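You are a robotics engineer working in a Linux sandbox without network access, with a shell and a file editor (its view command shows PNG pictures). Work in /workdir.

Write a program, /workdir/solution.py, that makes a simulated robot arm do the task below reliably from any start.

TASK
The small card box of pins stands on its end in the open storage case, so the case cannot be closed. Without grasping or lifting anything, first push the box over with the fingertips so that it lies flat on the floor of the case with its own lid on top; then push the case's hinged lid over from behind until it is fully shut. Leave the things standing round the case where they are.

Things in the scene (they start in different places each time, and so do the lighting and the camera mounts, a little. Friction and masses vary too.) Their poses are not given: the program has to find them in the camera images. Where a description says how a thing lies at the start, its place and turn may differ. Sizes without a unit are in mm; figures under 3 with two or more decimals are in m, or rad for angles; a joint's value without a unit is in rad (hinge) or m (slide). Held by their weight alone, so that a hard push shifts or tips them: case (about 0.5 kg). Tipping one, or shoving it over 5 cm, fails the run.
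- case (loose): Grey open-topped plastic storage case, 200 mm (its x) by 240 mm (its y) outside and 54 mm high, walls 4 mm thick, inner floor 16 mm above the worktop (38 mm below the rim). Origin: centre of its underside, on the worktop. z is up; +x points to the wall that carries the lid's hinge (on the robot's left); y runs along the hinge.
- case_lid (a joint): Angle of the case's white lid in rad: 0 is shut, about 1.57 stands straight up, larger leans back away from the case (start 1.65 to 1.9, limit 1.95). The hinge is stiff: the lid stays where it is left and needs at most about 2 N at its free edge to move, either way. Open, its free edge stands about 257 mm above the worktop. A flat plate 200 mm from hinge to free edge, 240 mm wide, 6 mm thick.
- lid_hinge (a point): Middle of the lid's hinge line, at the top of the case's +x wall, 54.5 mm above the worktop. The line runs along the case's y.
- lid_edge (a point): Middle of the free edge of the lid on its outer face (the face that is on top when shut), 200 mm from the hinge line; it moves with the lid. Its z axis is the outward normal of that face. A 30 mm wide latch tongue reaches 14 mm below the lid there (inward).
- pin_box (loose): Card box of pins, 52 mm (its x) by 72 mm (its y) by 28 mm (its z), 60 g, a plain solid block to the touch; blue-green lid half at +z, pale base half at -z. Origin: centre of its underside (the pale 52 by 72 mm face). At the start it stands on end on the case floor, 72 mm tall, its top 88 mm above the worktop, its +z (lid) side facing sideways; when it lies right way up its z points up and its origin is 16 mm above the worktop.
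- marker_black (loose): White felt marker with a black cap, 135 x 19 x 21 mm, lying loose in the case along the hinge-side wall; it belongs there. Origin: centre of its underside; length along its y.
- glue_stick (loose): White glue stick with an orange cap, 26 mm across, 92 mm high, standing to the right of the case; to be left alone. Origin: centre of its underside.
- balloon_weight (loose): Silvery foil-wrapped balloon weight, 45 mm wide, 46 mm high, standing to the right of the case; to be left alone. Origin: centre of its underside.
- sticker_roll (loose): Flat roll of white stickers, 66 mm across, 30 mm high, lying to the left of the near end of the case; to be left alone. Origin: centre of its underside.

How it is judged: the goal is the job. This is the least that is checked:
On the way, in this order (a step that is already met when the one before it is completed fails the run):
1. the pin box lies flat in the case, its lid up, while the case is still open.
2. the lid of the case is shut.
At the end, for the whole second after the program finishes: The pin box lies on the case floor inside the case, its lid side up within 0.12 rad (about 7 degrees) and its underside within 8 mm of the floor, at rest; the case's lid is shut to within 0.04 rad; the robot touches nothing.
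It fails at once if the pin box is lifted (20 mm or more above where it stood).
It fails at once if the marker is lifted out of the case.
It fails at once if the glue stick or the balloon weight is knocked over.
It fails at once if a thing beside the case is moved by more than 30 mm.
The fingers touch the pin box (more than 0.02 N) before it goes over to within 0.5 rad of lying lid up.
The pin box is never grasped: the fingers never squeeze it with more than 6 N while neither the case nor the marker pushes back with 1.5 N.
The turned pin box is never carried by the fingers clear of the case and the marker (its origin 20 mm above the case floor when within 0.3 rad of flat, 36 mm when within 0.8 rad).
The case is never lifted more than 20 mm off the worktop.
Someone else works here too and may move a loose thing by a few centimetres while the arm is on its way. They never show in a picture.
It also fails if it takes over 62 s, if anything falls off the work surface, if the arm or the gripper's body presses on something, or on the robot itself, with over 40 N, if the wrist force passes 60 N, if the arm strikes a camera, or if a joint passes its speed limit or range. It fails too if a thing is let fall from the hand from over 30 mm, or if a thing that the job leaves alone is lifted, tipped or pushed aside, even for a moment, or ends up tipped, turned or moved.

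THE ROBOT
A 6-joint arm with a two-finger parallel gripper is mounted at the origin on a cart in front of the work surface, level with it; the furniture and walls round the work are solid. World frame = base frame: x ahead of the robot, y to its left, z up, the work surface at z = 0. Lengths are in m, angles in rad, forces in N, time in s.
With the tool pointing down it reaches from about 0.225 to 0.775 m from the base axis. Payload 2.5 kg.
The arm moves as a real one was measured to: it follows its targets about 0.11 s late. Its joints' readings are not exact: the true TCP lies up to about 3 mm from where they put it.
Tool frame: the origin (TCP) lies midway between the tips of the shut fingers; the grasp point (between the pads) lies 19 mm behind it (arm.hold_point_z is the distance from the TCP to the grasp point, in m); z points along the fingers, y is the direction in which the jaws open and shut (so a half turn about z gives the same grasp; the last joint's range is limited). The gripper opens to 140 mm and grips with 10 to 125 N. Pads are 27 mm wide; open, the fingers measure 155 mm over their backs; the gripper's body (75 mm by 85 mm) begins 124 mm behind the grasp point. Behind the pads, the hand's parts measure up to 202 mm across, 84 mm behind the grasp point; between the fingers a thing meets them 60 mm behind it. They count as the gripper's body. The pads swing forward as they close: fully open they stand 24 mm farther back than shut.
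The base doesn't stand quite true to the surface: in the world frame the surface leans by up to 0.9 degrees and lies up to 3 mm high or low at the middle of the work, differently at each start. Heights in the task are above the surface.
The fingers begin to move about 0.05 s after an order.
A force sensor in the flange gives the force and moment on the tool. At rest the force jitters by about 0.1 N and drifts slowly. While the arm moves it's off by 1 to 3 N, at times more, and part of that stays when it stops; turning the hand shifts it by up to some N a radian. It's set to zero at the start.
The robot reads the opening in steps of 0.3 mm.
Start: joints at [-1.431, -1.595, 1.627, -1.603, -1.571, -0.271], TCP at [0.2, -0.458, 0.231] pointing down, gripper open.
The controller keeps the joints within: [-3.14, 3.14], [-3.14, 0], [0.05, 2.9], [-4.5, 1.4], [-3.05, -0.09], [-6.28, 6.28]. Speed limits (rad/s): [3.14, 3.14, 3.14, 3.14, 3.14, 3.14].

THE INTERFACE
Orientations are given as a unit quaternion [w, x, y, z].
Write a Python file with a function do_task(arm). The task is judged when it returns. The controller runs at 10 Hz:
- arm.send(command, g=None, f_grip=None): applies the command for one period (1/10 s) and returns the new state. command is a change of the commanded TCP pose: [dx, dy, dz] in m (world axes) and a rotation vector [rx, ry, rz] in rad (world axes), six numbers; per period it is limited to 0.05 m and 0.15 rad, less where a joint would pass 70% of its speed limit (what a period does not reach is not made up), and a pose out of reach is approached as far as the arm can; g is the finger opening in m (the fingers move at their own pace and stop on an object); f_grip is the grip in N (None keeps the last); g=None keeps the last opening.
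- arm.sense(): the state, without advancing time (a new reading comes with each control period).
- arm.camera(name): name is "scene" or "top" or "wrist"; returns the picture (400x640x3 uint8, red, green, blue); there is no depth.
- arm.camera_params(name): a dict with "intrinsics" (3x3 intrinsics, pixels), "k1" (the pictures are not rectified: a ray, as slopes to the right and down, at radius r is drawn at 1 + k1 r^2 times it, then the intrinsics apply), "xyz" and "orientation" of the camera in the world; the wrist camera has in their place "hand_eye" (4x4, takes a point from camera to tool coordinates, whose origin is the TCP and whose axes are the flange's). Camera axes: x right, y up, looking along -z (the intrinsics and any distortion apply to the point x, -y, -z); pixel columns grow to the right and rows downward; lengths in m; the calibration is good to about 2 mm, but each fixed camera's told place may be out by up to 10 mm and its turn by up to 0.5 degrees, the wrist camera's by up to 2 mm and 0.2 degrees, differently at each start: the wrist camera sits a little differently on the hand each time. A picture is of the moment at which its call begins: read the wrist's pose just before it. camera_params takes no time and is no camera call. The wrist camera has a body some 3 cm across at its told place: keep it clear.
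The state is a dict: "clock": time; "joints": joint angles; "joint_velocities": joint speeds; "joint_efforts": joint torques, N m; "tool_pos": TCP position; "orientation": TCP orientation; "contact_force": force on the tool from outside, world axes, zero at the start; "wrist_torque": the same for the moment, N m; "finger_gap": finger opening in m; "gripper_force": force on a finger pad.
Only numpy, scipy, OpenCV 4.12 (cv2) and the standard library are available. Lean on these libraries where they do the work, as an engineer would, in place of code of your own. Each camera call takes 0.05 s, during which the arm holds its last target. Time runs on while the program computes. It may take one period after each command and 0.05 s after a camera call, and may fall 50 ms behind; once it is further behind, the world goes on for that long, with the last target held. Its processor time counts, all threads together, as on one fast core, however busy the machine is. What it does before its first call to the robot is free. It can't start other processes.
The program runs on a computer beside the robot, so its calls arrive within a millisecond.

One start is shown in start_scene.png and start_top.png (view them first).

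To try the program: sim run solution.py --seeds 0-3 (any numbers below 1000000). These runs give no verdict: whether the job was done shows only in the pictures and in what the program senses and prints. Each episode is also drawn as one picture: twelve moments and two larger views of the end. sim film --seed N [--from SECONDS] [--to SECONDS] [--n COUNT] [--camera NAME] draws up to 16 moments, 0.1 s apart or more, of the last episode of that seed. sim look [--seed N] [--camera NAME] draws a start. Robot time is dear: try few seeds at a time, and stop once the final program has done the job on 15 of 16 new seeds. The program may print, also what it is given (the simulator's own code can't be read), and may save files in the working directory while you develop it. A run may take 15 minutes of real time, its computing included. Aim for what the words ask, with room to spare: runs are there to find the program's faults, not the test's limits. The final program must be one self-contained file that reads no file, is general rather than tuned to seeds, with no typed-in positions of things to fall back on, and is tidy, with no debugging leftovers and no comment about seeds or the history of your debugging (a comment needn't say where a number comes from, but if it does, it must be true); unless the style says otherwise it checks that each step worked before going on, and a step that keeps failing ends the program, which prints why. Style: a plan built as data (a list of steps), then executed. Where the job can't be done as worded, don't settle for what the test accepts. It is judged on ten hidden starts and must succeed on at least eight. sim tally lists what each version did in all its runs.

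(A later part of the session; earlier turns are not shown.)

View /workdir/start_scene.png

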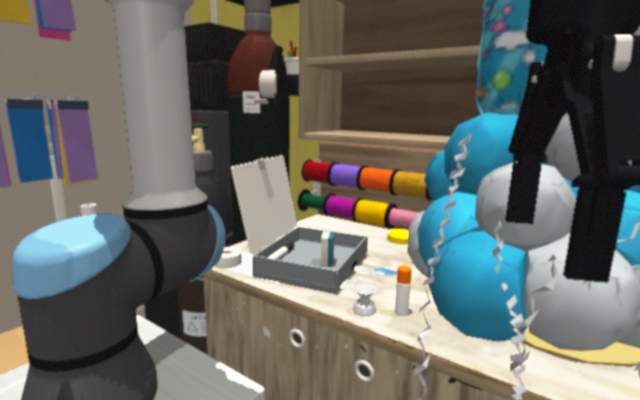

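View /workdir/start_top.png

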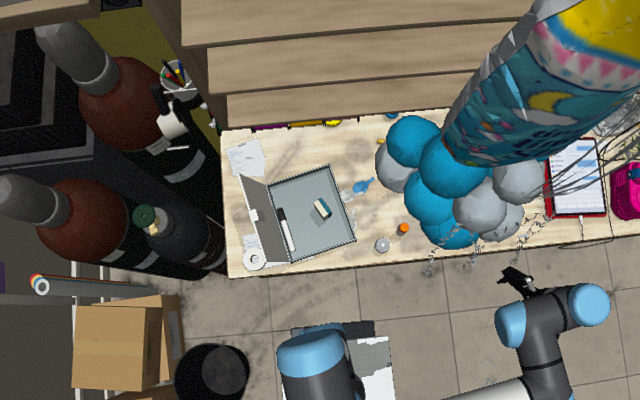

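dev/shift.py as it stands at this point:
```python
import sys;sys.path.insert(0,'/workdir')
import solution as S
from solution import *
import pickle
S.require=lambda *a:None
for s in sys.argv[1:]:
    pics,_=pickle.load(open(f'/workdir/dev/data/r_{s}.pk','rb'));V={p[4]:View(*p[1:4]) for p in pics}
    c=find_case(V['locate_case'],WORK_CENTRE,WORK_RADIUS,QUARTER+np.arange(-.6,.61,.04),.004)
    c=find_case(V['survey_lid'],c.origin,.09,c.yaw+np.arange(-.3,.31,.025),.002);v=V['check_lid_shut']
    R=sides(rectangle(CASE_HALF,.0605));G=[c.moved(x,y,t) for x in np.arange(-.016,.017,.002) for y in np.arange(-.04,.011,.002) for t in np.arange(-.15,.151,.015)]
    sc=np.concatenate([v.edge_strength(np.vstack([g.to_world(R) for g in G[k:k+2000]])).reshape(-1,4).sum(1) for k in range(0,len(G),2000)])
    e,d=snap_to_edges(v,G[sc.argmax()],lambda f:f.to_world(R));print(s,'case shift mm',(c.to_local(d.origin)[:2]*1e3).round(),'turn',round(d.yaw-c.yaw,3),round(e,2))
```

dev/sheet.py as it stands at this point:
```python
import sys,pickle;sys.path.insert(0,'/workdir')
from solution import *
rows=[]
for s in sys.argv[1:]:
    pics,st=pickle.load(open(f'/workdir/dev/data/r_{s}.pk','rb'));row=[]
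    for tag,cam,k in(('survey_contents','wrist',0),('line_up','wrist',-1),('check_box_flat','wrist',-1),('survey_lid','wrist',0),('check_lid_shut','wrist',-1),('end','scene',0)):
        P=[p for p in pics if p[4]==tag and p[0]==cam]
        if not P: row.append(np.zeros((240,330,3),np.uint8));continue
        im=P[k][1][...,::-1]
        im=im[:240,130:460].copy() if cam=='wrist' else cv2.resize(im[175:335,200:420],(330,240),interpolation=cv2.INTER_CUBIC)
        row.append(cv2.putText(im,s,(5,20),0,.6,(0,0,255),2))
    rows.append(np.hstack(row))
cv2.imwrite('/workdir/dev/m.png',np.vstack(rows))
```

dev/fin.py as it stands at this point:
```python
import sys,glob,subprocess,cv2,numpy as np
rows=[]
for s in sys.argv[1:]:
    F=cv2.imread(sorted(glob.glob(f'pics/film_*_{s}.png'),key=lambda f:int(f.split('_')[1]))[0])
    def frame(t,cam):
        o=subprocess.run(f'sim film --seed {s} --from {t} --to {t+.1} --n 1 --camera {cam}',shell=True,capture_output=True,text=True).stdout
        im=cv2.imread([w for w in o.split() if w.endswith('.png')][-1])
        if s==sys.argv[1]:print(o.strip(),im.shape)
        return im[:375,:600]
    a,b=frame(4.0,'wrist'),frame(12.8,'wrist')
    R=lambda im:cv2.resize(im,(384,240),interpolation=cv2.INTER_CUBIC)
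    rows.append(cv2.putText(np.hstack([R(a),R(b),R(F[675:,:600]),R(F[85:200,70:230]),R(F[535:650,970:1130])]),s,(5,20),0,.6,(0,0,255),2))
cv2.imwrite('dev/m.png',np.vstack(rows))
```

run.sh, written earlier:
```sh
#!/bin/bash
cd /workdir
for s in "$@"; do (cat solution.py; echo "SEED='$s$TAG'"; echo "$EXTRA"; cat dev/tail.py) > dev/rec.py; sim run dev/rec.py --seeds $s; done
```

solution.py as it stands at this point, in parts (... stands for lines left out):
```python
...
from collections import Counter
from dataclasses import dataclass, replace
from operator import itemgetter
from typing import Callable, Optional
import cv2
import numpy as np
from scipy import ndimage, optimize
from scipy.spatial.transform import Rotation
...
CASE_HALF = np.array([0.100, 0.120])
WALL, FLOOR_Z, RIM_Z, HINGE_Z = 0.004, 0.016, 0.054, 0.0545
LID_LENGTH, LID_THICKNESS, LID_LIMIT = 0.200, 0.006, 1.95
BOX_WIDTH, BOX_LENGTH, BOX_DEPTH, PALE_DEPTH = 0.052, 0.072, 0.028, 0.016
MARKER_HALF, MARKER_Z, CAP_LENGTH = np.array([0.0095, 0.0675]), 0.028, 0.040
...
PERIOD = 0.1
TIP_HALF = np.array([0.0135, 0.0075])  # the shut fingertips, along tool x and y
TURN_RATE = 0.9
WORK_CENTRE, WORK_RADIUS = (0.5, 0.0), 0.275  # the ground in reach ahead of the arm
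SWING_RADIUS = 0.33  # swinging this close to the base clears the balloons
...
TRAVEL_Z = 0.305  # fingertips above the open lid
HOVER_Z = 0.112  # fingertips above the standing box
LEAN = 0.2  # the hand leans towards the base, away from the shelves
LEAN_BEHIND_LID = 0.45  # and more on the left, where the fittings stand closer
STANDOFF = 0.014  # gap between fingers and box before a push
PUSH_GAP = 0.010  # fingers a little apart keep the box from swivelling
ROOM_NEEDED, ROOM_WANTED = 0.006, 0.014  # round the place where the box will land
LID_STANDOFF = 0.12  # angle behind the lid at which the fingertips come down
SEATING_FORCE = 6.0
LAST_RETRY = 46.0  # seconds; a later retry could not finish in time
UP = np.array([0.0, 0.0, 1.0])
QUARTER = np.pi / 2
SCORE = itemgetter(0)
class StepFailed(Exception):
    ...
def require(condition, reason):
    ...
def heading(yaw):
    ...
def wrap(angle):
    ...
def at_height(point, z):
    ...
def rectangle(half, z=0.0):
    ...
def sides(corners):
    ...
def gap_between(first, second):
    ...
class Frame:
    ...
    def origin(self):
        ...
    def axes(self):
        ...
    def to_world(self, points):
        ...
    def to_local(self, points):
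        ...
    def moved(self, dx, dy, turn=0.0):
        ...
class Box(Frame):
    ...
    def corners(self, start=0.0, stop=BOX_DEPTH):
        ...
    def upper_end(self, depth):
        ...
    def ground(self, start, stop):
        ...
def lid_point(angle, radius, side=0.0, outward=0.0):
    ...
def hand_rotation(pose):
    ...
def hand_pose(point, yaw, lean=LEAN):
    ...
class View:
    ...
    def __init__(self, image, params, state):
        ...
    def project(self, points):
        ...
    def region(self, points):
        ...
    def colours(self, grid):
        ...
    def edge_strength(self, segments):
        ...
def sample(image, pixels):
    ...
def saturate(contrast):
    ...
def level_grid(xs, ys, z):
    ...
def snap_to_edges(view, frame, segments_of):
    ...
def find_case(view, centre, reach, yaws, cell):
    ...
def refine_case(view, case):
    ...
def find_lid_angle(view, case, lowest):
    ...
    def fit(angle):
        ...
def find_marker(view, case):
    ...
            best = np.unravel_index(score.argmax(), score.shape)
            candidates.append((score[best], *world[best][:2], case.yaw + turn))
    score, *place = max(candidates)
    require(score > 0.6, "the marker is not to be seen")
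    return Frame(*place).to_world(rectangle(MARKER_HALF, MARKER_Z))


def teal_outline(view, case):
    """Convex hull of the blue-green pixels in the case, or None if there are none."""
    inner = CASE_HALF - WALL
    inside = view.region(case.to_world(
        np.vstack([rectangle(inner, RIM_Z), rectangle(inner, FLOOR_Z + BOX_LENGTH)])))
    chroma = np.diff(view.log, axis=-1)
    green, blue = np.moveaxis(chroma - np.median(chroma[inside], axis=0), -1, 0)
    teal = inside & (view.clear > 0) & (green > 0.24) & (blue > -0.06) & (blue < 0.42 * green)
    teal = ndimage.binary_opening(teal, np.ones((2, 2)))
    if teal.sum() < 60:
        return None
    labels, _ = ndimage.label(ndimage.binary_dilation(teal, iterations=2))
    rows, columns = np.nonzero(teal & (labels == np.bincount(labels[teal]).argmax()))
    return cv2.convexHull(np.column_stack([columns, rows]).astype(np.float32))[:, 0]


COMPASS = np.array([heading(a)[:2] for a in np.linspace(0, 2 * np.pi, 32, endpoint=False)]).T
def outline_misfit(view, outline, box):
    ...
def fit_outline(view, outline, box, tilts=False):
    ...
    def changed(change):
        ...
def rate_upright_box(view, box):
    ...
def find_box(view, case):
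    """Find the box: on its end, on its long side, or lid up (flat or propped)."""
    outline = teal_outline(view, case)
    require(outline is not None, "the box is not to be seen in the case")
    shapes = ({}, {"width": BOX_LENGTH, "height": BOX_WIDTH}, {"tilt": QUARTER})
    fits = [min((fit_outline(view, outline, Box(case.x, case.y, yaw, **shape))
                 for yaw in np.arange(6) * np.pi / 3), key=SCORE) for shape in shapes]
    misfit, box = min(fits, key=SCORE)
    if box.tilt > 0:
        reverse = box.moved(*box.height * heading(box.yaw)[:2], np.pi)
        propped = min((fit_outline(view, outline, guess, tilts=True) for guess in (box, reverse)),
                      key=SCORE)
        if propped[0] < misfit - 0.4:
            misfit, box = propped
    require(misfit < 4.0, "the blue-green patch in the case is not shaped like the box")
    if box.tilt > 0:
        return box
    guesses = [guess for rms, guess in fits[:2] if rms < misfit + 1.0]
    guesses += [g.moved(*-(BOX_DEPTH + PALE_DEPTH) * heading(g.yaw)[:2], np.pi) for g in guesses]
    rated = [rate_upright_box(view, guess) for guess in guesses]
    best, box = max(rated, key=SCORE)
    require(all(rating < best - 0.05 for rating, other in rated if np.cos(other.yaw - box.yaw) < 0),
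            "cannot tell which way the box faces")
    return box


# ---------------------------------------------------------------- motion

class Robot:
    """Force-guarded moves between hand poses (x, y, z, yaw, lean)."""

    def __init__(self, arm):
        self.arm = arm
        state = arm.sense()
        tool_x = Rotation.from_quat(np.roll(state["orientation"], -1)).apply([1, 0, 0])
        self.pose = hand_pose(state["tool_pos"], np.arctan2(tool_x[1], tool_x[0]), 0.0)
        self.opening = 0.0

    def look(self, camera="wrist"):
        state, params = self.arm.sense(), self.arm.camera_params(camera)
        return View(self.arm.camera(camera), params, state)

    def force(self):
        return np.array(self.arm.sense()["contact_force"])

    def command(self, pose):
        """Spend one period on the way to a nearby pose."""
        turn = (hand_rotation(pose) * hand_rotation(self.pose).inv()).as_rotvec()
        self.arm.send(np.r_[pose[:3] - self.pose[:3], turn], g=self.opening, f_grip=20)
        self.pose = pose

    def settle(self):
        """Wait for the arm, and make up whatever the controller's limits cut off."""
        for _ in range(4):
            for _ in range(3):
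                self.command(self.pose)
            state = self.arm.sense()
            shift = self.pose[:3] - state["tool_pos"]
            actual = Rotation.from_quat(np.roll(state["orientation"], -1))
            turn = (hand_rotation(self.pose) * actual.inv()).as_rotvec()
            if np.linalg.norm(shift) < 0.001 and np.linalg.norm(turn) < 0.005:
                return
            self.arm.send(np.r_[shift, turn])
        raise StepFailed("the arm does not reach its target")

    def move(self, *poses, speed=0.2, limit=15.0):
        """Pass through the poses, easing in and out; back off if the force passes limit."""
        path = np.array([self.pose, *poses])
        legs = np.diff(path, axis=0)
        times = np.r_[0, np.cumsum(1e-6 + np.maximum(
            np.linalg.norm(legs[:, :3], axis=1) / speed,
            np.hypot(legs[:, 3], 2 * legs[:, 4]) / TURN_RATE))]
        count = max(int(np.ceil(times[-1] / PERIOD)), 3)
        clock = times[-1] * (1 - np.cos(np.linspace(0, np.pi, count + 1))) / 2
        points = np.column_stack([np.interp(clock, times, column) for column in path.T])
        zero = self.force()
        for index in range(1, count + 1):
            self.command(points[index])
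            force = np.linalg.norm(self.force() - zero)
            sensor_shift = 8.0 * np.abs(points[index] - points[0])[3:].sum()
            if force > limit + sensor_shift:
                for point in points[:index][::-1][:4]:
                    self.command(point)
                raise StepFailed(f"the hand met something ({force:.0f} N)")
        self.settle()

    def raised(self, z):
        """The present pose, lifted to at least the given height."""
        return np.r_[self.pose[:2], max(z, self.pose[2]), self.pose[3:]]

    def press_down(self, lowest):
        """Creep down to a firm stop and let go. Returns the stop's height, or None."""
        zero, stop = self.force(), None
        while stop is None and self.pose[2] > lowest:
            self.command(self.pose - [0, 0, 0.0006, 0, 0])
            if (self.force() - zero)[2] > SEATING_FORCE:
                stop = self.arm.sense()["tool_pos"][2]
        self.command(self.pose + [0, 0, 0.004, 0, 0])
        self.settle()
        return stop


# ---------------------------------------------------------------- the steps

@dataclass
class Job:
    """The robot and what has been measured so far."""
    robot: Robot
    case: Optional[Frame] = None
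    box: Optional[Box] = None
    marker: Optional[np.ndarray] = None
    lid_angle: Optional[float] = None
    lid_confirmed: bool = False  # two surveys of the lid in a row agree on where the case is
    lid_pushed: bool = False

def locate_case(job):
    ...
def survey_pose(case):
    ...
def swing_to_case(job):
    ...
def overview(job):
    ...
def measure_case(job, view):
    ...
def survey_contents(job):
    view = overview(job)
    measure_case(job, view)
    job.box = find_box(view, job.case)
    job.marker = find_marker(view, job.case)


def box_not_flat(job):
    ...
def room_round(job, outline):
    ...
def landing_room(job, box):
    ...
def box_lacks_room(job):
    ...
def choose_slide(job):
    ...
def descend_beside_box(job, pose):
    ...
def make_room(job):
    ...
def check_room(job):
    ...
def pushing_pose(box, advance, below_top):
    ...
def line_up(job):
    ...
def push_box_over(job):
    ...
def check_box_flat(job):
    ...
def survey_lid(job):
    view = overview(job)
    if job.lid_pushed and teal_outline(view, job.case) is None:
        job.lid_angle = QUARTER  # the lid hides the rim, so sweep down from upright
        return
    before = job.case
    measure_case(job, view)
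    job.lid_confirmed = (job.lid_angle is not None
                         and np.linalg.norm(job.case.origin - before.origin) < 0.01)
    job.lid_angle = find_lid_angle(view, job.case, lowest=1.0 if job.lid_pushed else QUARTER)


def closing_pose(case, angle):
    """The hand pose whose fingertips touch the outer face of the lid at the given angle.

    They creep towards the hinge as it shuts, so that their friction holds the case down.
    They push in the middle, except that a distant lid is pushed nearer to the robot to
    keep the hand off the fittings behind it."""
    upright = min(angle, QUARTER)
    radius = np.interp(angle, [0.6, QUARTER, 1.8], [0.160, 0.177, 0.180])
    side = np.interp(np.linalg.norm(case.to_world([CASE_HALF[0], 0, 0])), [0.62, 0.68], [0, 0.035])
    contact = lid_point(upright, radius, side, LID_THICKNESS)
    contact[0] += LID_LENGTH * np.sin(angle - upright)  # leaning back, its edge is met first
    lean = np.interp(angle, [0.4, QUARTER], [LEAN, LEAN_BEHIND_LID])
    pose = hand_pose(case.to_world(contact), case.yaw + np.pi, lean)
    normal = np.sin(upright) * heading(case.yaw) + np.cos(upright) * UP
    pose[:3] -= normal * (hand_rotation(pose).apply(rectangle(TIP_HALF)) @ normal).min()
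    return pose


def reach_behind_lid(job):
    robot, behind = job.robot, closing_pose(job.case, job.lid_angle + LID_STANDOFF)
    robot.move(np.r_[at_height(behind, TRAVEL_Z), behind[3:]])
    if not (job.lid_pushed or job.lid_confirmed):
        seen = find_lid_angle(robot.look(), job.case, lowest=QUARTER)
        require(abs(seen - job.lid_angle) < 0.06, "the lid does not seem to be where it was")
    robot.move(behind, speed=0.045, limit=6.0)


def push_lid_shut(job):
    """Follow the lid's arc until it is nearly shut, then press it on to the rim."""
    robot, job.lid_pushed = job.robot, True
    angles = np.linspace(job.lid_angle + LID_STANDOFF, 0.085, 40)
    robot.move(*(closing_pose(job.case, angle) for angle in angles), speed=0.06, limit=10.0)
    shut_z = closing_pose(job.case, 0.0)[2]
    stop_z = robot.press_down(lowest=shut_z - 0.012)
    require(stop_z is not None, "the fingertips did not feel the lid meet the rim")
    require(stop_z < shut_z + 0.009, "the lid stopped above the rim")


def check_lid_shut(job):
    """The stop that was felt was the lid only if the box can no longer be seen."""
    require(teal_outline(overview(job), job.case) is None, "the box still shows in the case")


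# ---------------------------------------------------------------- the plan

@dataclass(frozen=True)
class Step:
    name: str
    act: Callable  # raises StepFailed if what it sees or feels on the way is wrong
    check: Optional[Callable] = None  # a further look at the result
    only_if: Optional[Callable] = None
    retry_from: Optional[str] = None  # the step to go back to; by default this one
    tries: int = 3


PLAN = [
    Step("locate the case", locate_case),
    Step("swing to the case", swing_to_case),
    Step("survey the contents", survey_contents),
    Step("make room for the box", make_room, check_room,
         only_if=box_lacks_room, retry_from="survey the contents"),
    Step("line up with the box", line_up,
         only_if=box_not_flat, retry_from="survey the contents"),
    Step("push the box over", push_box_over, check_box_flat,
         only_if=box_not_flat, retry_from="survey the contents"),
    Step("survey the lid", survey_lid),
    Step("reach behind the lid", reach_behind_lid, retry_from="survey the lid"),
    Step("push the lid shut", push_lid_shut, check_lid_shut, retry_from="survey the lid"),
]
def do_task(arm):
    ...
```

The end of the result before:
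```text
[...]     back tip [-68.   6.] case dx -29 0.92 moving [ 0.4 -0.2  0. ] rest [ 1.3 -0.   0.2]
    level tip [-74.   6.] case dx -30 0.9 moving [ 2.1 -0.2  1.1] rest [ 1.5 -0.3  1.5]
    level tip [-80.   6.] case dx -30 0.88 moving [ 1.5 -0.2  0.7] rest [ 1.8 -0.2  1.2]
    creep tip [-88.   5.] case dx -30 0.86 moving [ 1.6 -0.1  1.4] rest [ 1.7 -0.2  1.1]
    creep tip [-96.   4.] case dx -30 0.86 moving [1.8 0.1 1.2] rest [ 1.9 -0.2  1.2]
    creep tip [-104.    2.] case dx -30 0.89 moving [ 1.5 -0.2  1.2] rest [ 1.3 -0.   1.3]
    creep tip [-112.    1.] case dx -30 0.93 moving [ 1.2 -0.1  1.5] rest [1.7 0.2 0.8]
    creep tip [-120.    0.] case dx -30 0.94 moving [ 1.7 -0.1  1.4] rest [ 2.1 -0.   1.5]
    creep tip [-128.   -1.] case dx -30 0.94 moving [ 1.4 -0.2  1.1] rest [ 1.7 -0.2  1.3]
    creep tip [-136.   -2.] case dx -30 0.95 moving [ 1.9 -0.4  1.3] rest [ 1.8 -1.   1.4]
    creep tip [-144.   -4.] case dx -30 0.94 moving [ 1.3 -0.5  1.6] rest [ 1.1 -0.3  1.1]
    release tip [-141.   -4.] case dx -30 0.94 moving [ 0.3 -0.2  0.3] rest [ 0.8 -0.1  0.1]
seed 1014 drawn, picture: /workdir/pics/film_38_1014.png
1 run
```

```bash
cd /workdir; python3 - <<'E'
s=open('solution.py').read()
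def rep(a,b):
    global s
    assert a in s,a
    s=s.replace(a,b)
rep('''def teal_outline''','''def case_slide(before, after, case):
    """How far the case went between two views, from the floor along its hinge-side wall."""
    cell = 0.001
    patch = level_grid(np.arange(0.06, 0.096, cell), np.arange(-0.09, 0.09, cell), MARKER_Z)
    field = level_grid(np.arange(-0.02, 0.106, cell), np.arange(-0.11, 0.11, cell), MARKER_Z)
    match = cv2.matchTemplate(after.colours(case.to_world(field)),
                              before.colours(case.to_world(patch)), cv2.TM_CCOEFF_NORMED)
    return np.linalg.norm(field[np.unravel_index(match.argmax(), match.shape)] - patch[0, 0])


def teal_outline''')
a=s.index('    They creep towards the hinge');b=s.index('    side = np.interp')
s=s[:a]+'''    While the lid leans well back they rise with its edge, which would otherwise jam on
    them and drag the case along. After that they creep towards the hinge, so that their
    friction holds the case down. They push in the middle, except that a distant lid is
    pushed nearer to the robot to keep the hand off the fittings behind it."""
    upright = min(angle, QUARTER)
    radius = np.interp(angle, [0.6, QUARTER, 1.7, 1.8, LID_LIMIT],
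                       [0.160, 0.177, 0.181, 0.174, 0.159])
'''+s[b:]
rep('''    pose[:3] -= normal * (hand_rotation(pose).apply(rectangle(TIP_HALF)) @ normal).min()
''','''    overlap = (LID_LENGTH * np.cos(angle - upright) - radius) / np.cos(lean)
    fingers = np.vstack([rectangle(TIP_HALF), rectangle(TIP_HALF, -overlap)])
    pose[:3] -= normal * (hand_rotation(pose).apply(fingers) @ normal).min()
''')
rep('''def push_lid_shut''','''def sweep_lid(job, end_angle, speed):
    angles = np.linspace(job.hand_angle, end_angle, 40)
    job.robot.move(*(closing_pose(job.case, angle) for angle in angles), speed=speed, limit=10.0)
    job.hand_angle = end_angle


def lid_leans_back(job):
    return job.lid_angle > QUARTER + 0.07


def push_lid_upright(job):
    """This is where a case on a slippery worktop is most apt to slide, so it is watched."""
    before = job.robot.look()
    sweep_lid(job, QUARTER, speed=0.035)
    slide = case_slide(before, job.robot.look(), job.case)
    job.case_slid += slide
    require(slide < 0.02, f"the case slid {1000 * slide:.0f} mm")


def push_lid_shut''')
a=s.index('    robot, job.lid_pushed = job.robot, True');b=s.index('    shut_z = closing')
s=s[:a]+'''    job.lid_pushed = True
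    sweep_lid(job, 0.085, speed=0.055)
'''+s[b:]
rep('stop_z = robot.press_down','stop_z = job.robot.press_down')
rep('''    robot, behind = job.robot, closing_pose(job.case, job.lid_angle + LID_STANDOFF)
''','''    job.hand_angle = job.lid_angle + LID_STANDOFF
    robot, behind = job.robot, closing_pose(job.case, job.hand_angle)
''')
rep('''    lid_pushed: bool = False
''','''    lid_pushed: bool = False  # the lid may have been pushed past upright
    hand_angle: Optional[float] = None  # where the fingertips are on the lid's arc
    case_slid: float = 0.0
''')
rep('''    view = overview(job)
    if job.lid_pushed and''','''    view = overview(job)
    require(job.case_slid < 0.045, "the case slides away instead of its lid turning")
    if job.lid_pushed and''')
rep('''    Step("push the lid shut"''','''    Step("push the lid upright", push_lid_upright,
         only_if=lid_leans_back, retry_from="survey the lid"),
    Step("push the lid shut"''')
open('solution.py','w').write(s)
t=open('dev/tail.py').read()
t=t.replace("    pd=Robot","    spy('case_slide',lambda o,*a:f'slide {o*1e3:.0f}')\n    pd=Robot");open('dev/tail.py','w').write(t)
E
dev/run.sh 1014 13 28 23| grep -v -e line_up -e locate -e '1 run' -e drawn -e room -e contents -e check_box; python3 dev/shift.py 1014 13 28 23; python3 dev/sheet.py 1014 13 28 23
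f=$(sim film --seed 23 --from 17.5 --to 20.5 --n 4 --camera scene | awk '{print $2}'); cp $f dev/b.png
```

View /workdir/dev/m.png

View /workdir/dev/b.png

```text
seed 1014: ran (34.51 s, 1.51 s of it while the program computed)
  peaks (forces smoothed over 0.04 s; joint_speed as a share of its limit): {'wrist_N': 8.14, 'joint_speed': 0.53}
  printed:
      14.2 survey_lid: case 0.5527 0.0037 1.812
      14.2 survey_lid: lid 1.907
      16.5 reach_behind_lid: lid 1.919
      22.0 push_lid_upright: slide 1
      stop-expected mm -0.5
    Done: the box lies flat with its lid up and the case is shut.
seed 13: ran (32.59 s, 1.59 s of it while the program computed)
  peaks (forces smoothed over 0.04 s; joint_speed as a share of its limit): {'wrist_N': 9.04, 'joint_speed': 0.52}
  printed:
      12.5 survey_lid: case 0.5138 0.0194 1.446
      12.5 survey_lid: lid 1.847
      14.7 reach_behind_lid: lid 1.823
      19.9 push_lid_upright: slide 1
      stop-expected mm 1.3
    Done: the box lies flat with its lid up and the case is shut.
seed 28: ran (34.85 s, 1.55 s of it while the program computed)
  peaks (forces smoothed over 0.04 s; joint_speed as a share of its limit): {'wrist_N': 8.16, 'joint_speed': 0.47}
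  printed:
      16.6 survey_lid: case 0.6139 0.1282 1.331
      16.6 survey_lid: lid 1.685
      18.8 reach_behind_lid: lid 1.673
      22.7 push_lid_upright: slide 1
      stop-expected mm 4.2
    Done: the box lies flat with its lid up and the case is shut.
seed 23: ran (32.53 s, 1.53 s of it while the program computed)
  peaks (forces smoothed over 0.04 s; joint_speed as a share of its limit): {'wrist_N': 13.22, 'joint_speed': 0.52}
  printed:
      12.5 survey_lid: case 0.5198 0.0098 1.364
      12.5 survey_lid: lid 1.907
      14.8 reach_behind_lid: lid 1.913
      20.3 push_lid_upright: slide 1
      stop-expected mm 3.8
    Done: the box lies flat with its lid up and the case is shut.
1014 case shift mm [ 1. -2.] turn -0.001 0.62
13 case shift mm [-0. -0.] turn -0.002 0.61
28 case shift mm [ 1. -0.] turn -0.002 0.39
23 case shift mm [-1. -1.] turn 0.001 0.55
```

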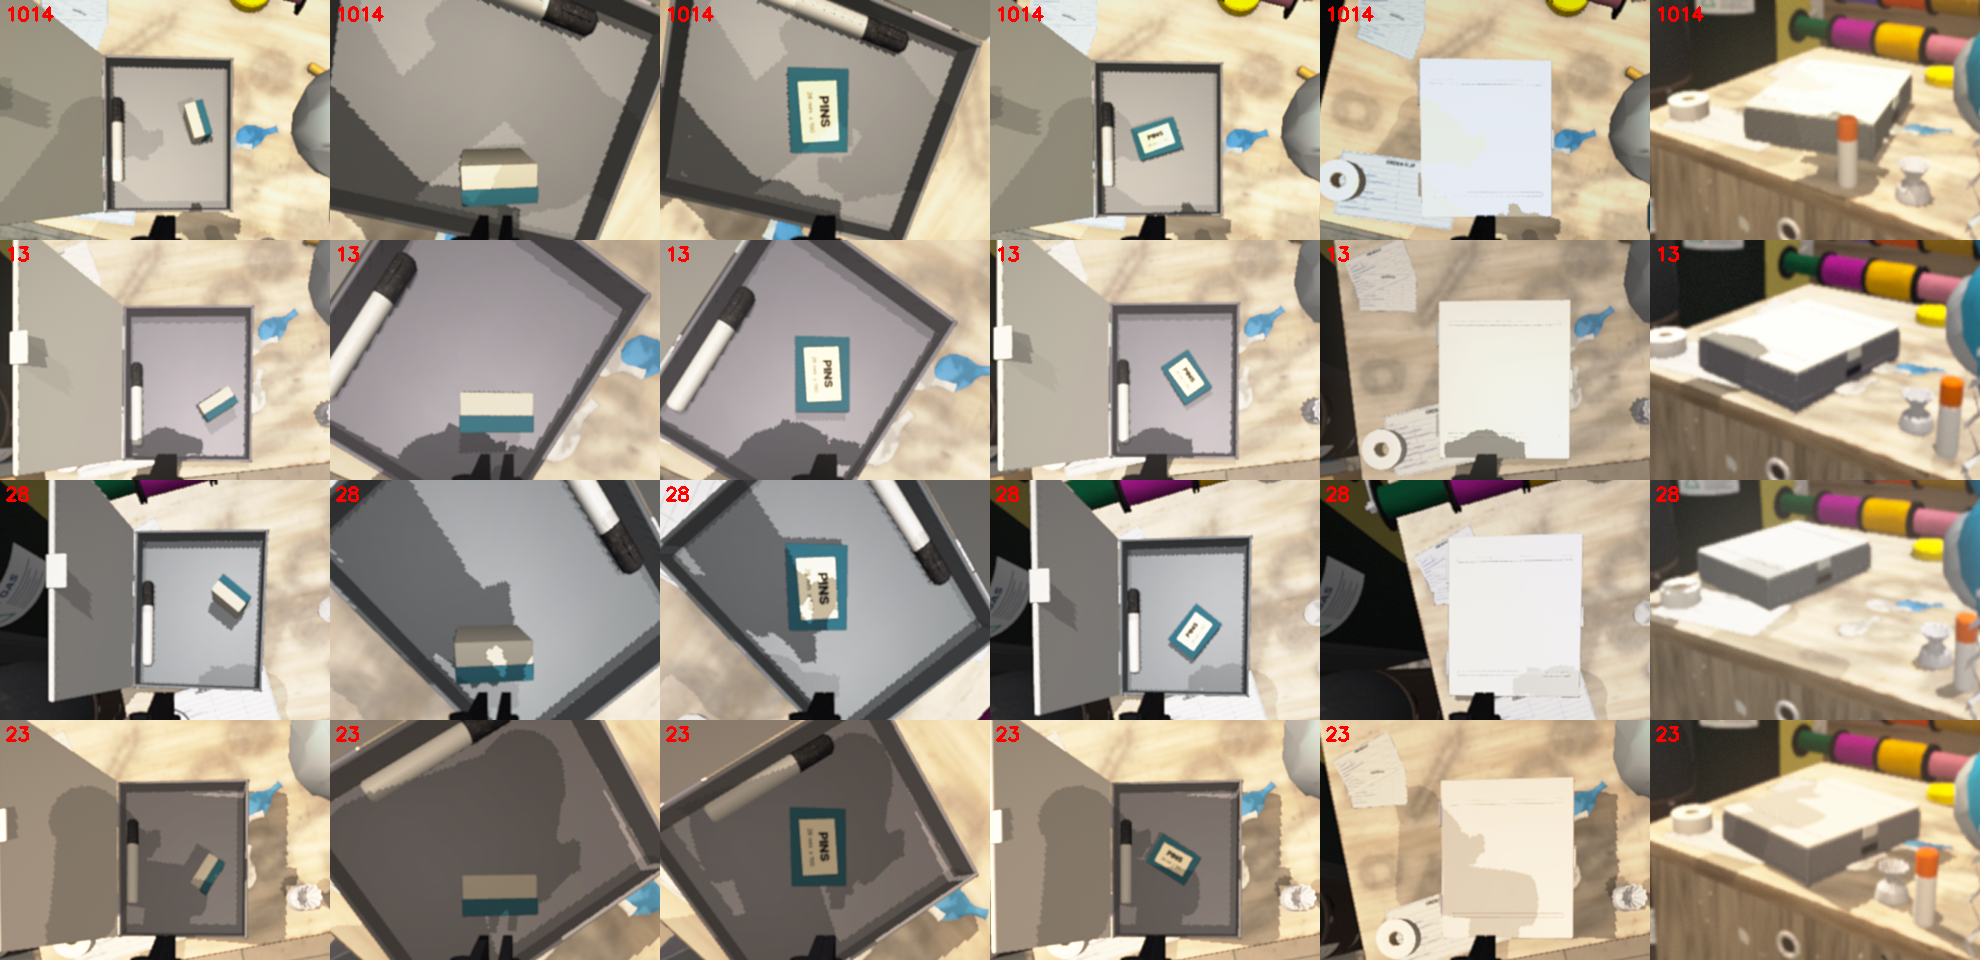

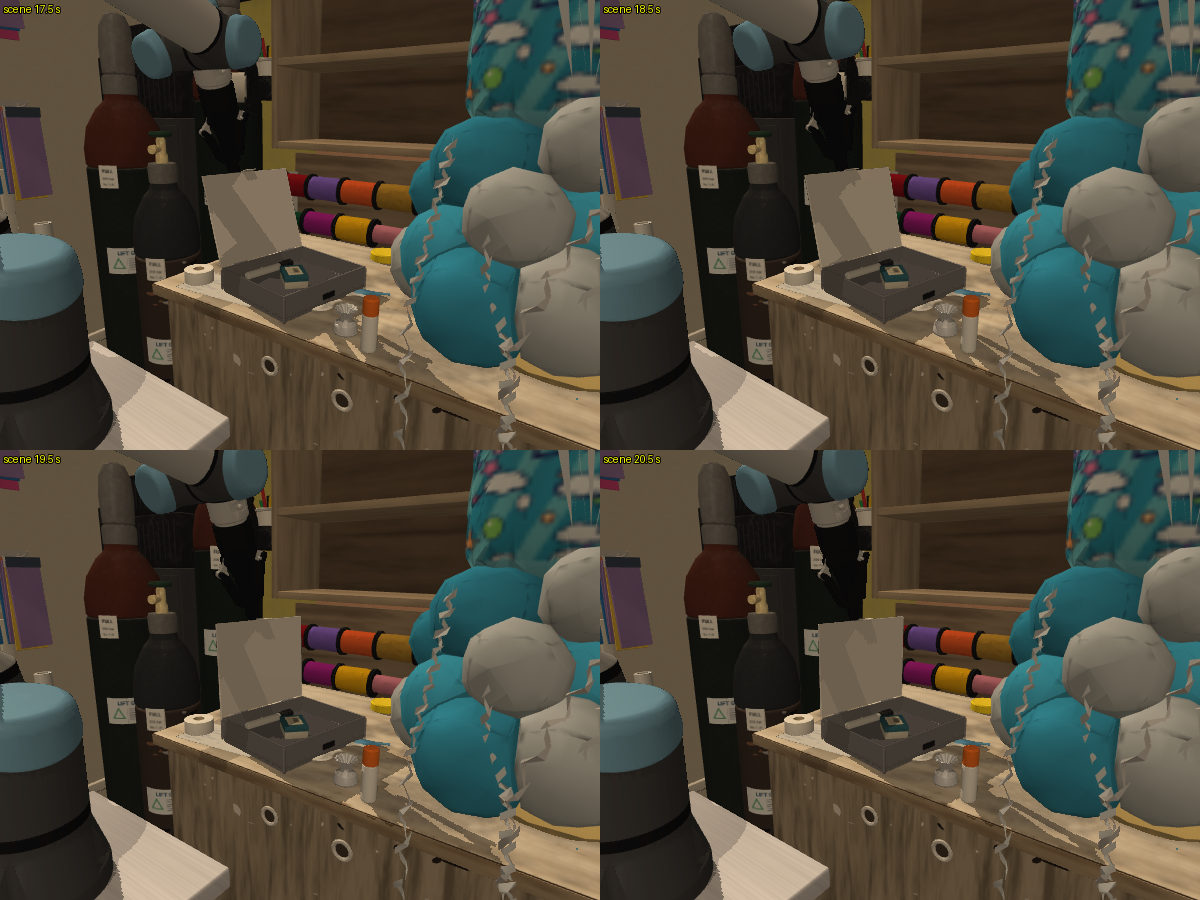

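```bash
cd /workdir; python3 - <<'E'
import pickle
from solution import *
pics,_=pickle.load(open('dev/data/r_1014.pk','rb'));P=[p for p in pics if p[4]=='push_lid_upright'];c=Frame(.5527,.0037,1.812)
for d in (0,.03,.06):
    a,b=(View(*p[1:4]) for p in P);b.eye=b.eye-d*heading(c.yaw);print(d,round(case_slide(a,b,c),3))
E
sim run solution.py --seeds 2000-2007 | tee dev/final3.txt | grep -v -e drawn -e printed; sed -i 's/12\.8/13.0/' dev/fin.py; python3 dev/fin.py $(seq 2000 2007)
```

View /workdir/dev/m.png

```text
0 0.001
0.03 0.03
0.06 0.06
seed 2000: ran (16.32 s, 1.68 s of it while the program computed)
  peaks (forces smoothed over 0.04 s; joint_speed as a share of its limit): {'wrist_N': 1.97, 'joint_speed': 0.46}
    Trying again to line up with the box: the blue-green patch in the case is not shaped like the box.
    Trying again to line up with the box: the blue-green patch in the case is not shaped like the box.
    Stopped: could not line up with the box: the blue-green patch in the case is not shaped like the box.
seed 2001: ran (34.18 s, 1.27 s of it while the program computed)
  peaks (forces smoothed over 0.04 s; joint_speed as a share of its limit): {'wrist_N': 9.61, 'joint_speed': 0.54}
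    Done: the box lies flat with its lid up and the case is shut.
seed 2002: ran (32.98 s, 1.28 s of it while the program computed)
  peaks (forces smoothed over 0.04 s; joint_speed as a share of its limit): {'wrist_N': 9.68, 'joint_speed': 0.49}
    Done: the box lies flat with its lid up and the case is shut.
seed 2003: ran (30.77 s, 1.27 s of it while the program computed)
  peaks (forces smoothed over 0.04 s; joint_speed as a share of its limit): {'wrist_N': 10.77, 'joint_speed': 0.51}
    Done: the box lies flat with its lid up and the case is shut.
seed 2004: ran (37.17 s, 1.52 s of it while the program computed)
  peaks (forces smoothed over 0.04 s; joint_speed as a share of its limit): {'wrist_N': 9.55, 'joint_speed': 0.54}
    Trying again to reach behind the lid: the lid does not seem to be where it was.
    Done: the box lies flat with its lid up and the case is shut.
seed 2005: ran (34.24 s, 1.24 s of it while the program computed)
  peaks (forces smoothed over 0.04 s; joint_speed as a share of its limit): {'wrist_N': 10.99, 'joint_speed': 0.54}
    Done: the box lies flat with its lid up and the case is shut.
seed 2006: ran (33.7 s, 1.3 s of it while the program computed)
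  peaks (forces smoothed over 0.04 s; joint_speed as a share of its limit): {'wrist_N': 11.34, 'joint_speed': 0.52}
    Done: the box lies flat with its lid up and the case is shut.
seed 2007: ran (32.35 s, 1.25 s of it while the program computed)
  peaks (forces smoothed over 0.04 s; joint_speed as a share of its limit): {'wrist_N': 11.66, 'joint_speed': 0.52}
    Done: the box lies flat with its lid up and the case is shut.
8 run
picture: /workdir/pics/part_35_2000.png (450, 1200, 3)
picture: /workdir/pics/part_36_2000.png (450, 1200, 3)
```

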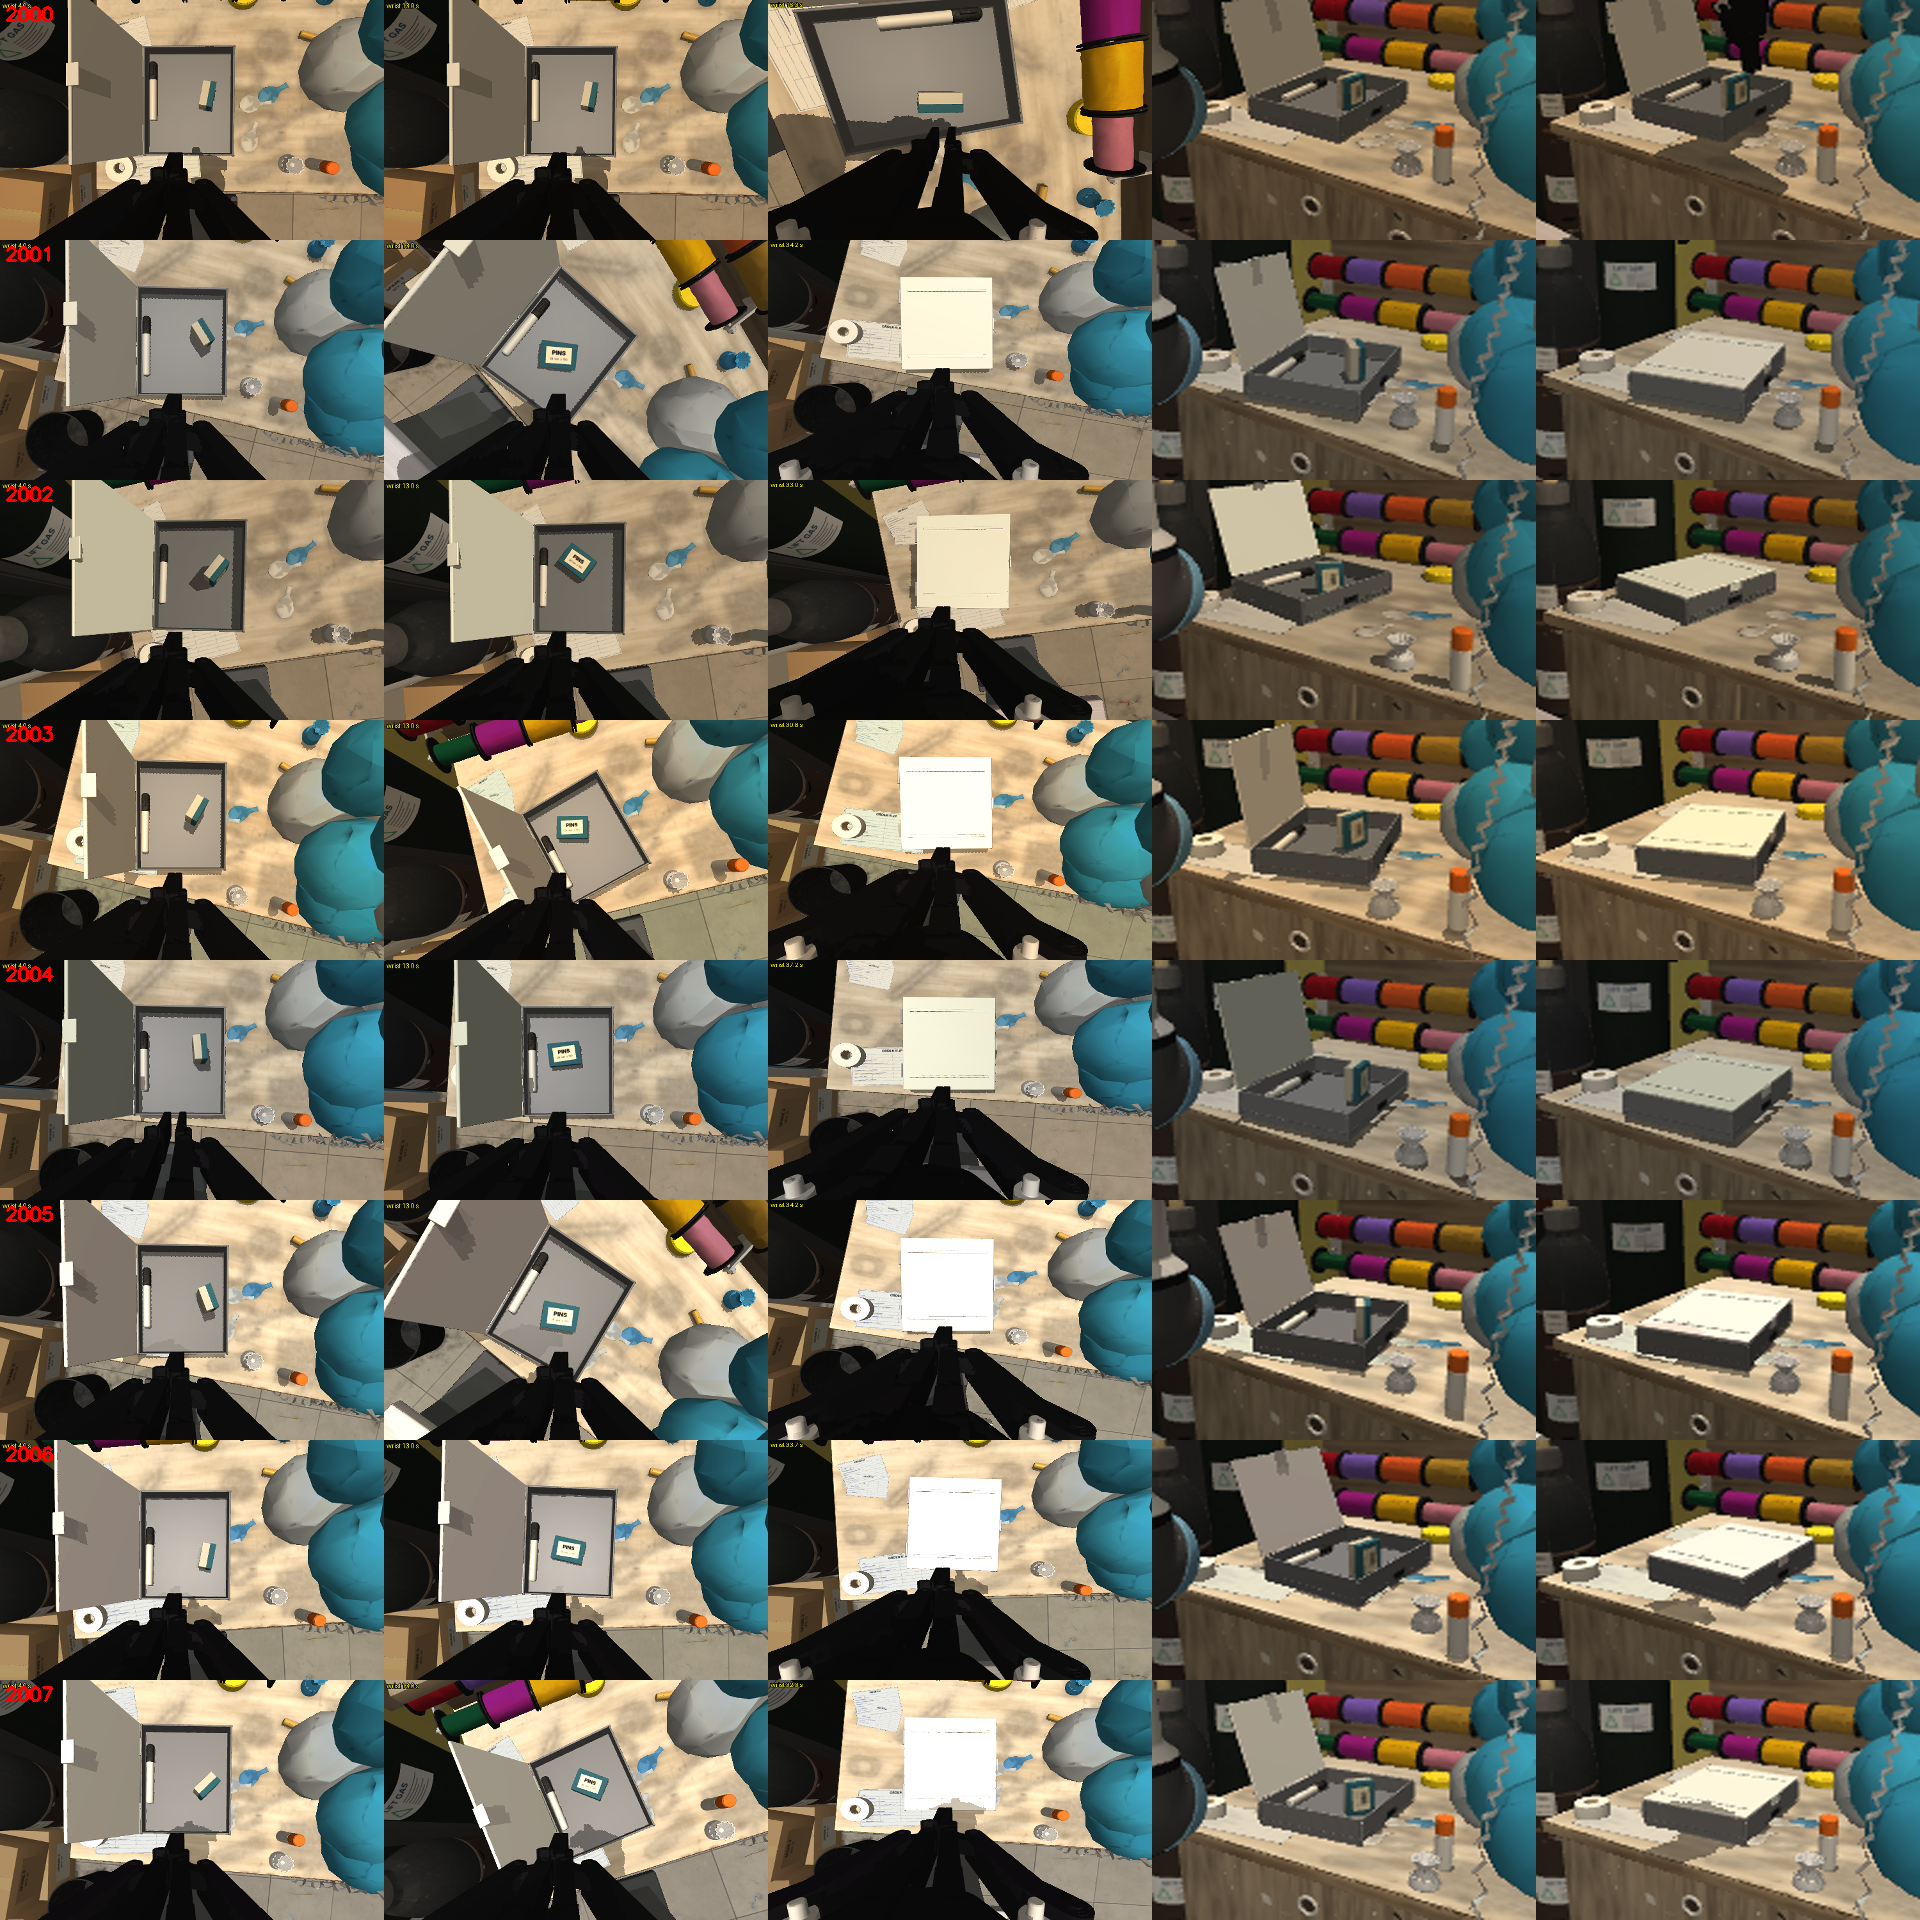

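```bash
cd /workdir; EXTRA="PLAN[:]=[replace(s,tries=1) for s in PLAN[:5]]" dev/run.sh 2000; python3 dev/t3.py 2000; python3 - <<'E'
import pickle
from solution import *
pics,_=pickle.load(open('dev/data/r_2000.pk','rb'));V=[View(*p[1:4]) for p in pics]
c=find_case(V[0],WORK_CENTRE,WORK_RADIUS,QUARTER+np.arange(-.6,.61,.04),.004);c=find_case(V[1],c.origin,.09,c.yaw+np.arange(-.3,.31,.025),.002)
v=V[-3];o=teal_outline(v,c);u,w=o.mean(0).astype(int)
ins=v.region(c.to_world(rectangle(CASE_HALF-WALL,RIM_Z)));ch=np.diff(v.log,axis=-1);ch-=np.median(ch[ins],0)
print(o.tolist());print(ch[w-14:w+15,u].round(2).T);print(ch[w,u-45:u+45:4].round(2).T)
I=pics[-3][1][...,::-1].copy();cv2.polylines(I,[o.astype(np.int32)],True,(0,0,255));cv2.imwrite('dev/m.png',cv2.resize(I[w-60:w+60,u-90:u+90],None,fx=5,fy=5,interpolation=0))
E
```

View /workdir/dev/m.png

```text
seed 2000: ran (7.9 s, 0.95 s of it while the program computed)
  peaks (forces smoothed over 0.04 s; joint_speed as a share of its limit): {'wrist_N': 1.97, 'joint_speed': 0.46}
  printed:
      0.4 locate_case: case 0.5727 0.0620 1.569
      4.3 survey_contents: case 0.5742 0.0590 1.570
      4.4 survey_contents: box 0.5850 0.0330 yaw 1.392 tilt 0.00 h 0.072 mid [0.5914 0.0684]
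      room mm 27.1 marker [ 0.086 -0.028  0.028]
    Stopped: could not line up with the box: the blue-green patch in the case is not shaped like the box.
seed 2000 drawn, picture: /workdir/pics/film_51_2000.png
1 run
seed 2000
   locate_cas lid 1.81 case 0.76
   survey_con case 0.5742 0.0590 1.570 lid 1.82/1.82 box 0.5850 0.0330 1.392 0.00 0.072 case 0.65 fits [ 0.37  3.42 10.43] rated [1.41 1.99] mark 0.84
   line_up box 0.5842 0.0319 1.396 0.00 0.072 fits [17.24 23.47 32.29] FAIL the blue-green patch in the case is not shaped like the box rated [1.94 1.21]
[[275.0, 187.0], [272.0, 188.0], [260.0, 188.0], [259.0, 182.0], [259.0, 178.0], [260.0, 177.0], [269.0, 177.0], [271.0, 179.0], [275.0, 186.0]]
[[-0.   -0.   -0.   -0.   -0.   -0.01 -0.    0.06  0.18  0.27  0.3   0.3
   0.3   0.3   0.31  0.32  0.32  0.33  0.34  0.35  0.31  0.2   0.08  0.02
   0.01  0.01  0.01  0.01  0.01]
 [-0.11 -0.11 -0.11 -0.11 -0.11 -0.12 -0.1  -0.05  0.01  0.05  0.05  0.05
   0.05  0.06  0.06  0.06  0.06  0.06  0.06  0.05  0.05  0.04  0.02  0.
  -0.    0.    0.    0.    0.  ]]
[[ 0.01  0.01  0.01  0.01  0.    0.    0.    0.    0.    0.02  0.36  0.32
   0.28  0.23  0.19  0.17  0.18  0.17  0.18  0.17  0.17  0.17  0.17]
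 [ 0.01  0.    0.01  0.    0.    0.   -0.    0.    0.    0.01  0.06  0.06
   0.05  0.04  0.04  0.03  0.03  0.03  0.03  0.03  0.03  0.03  0.03]]
```

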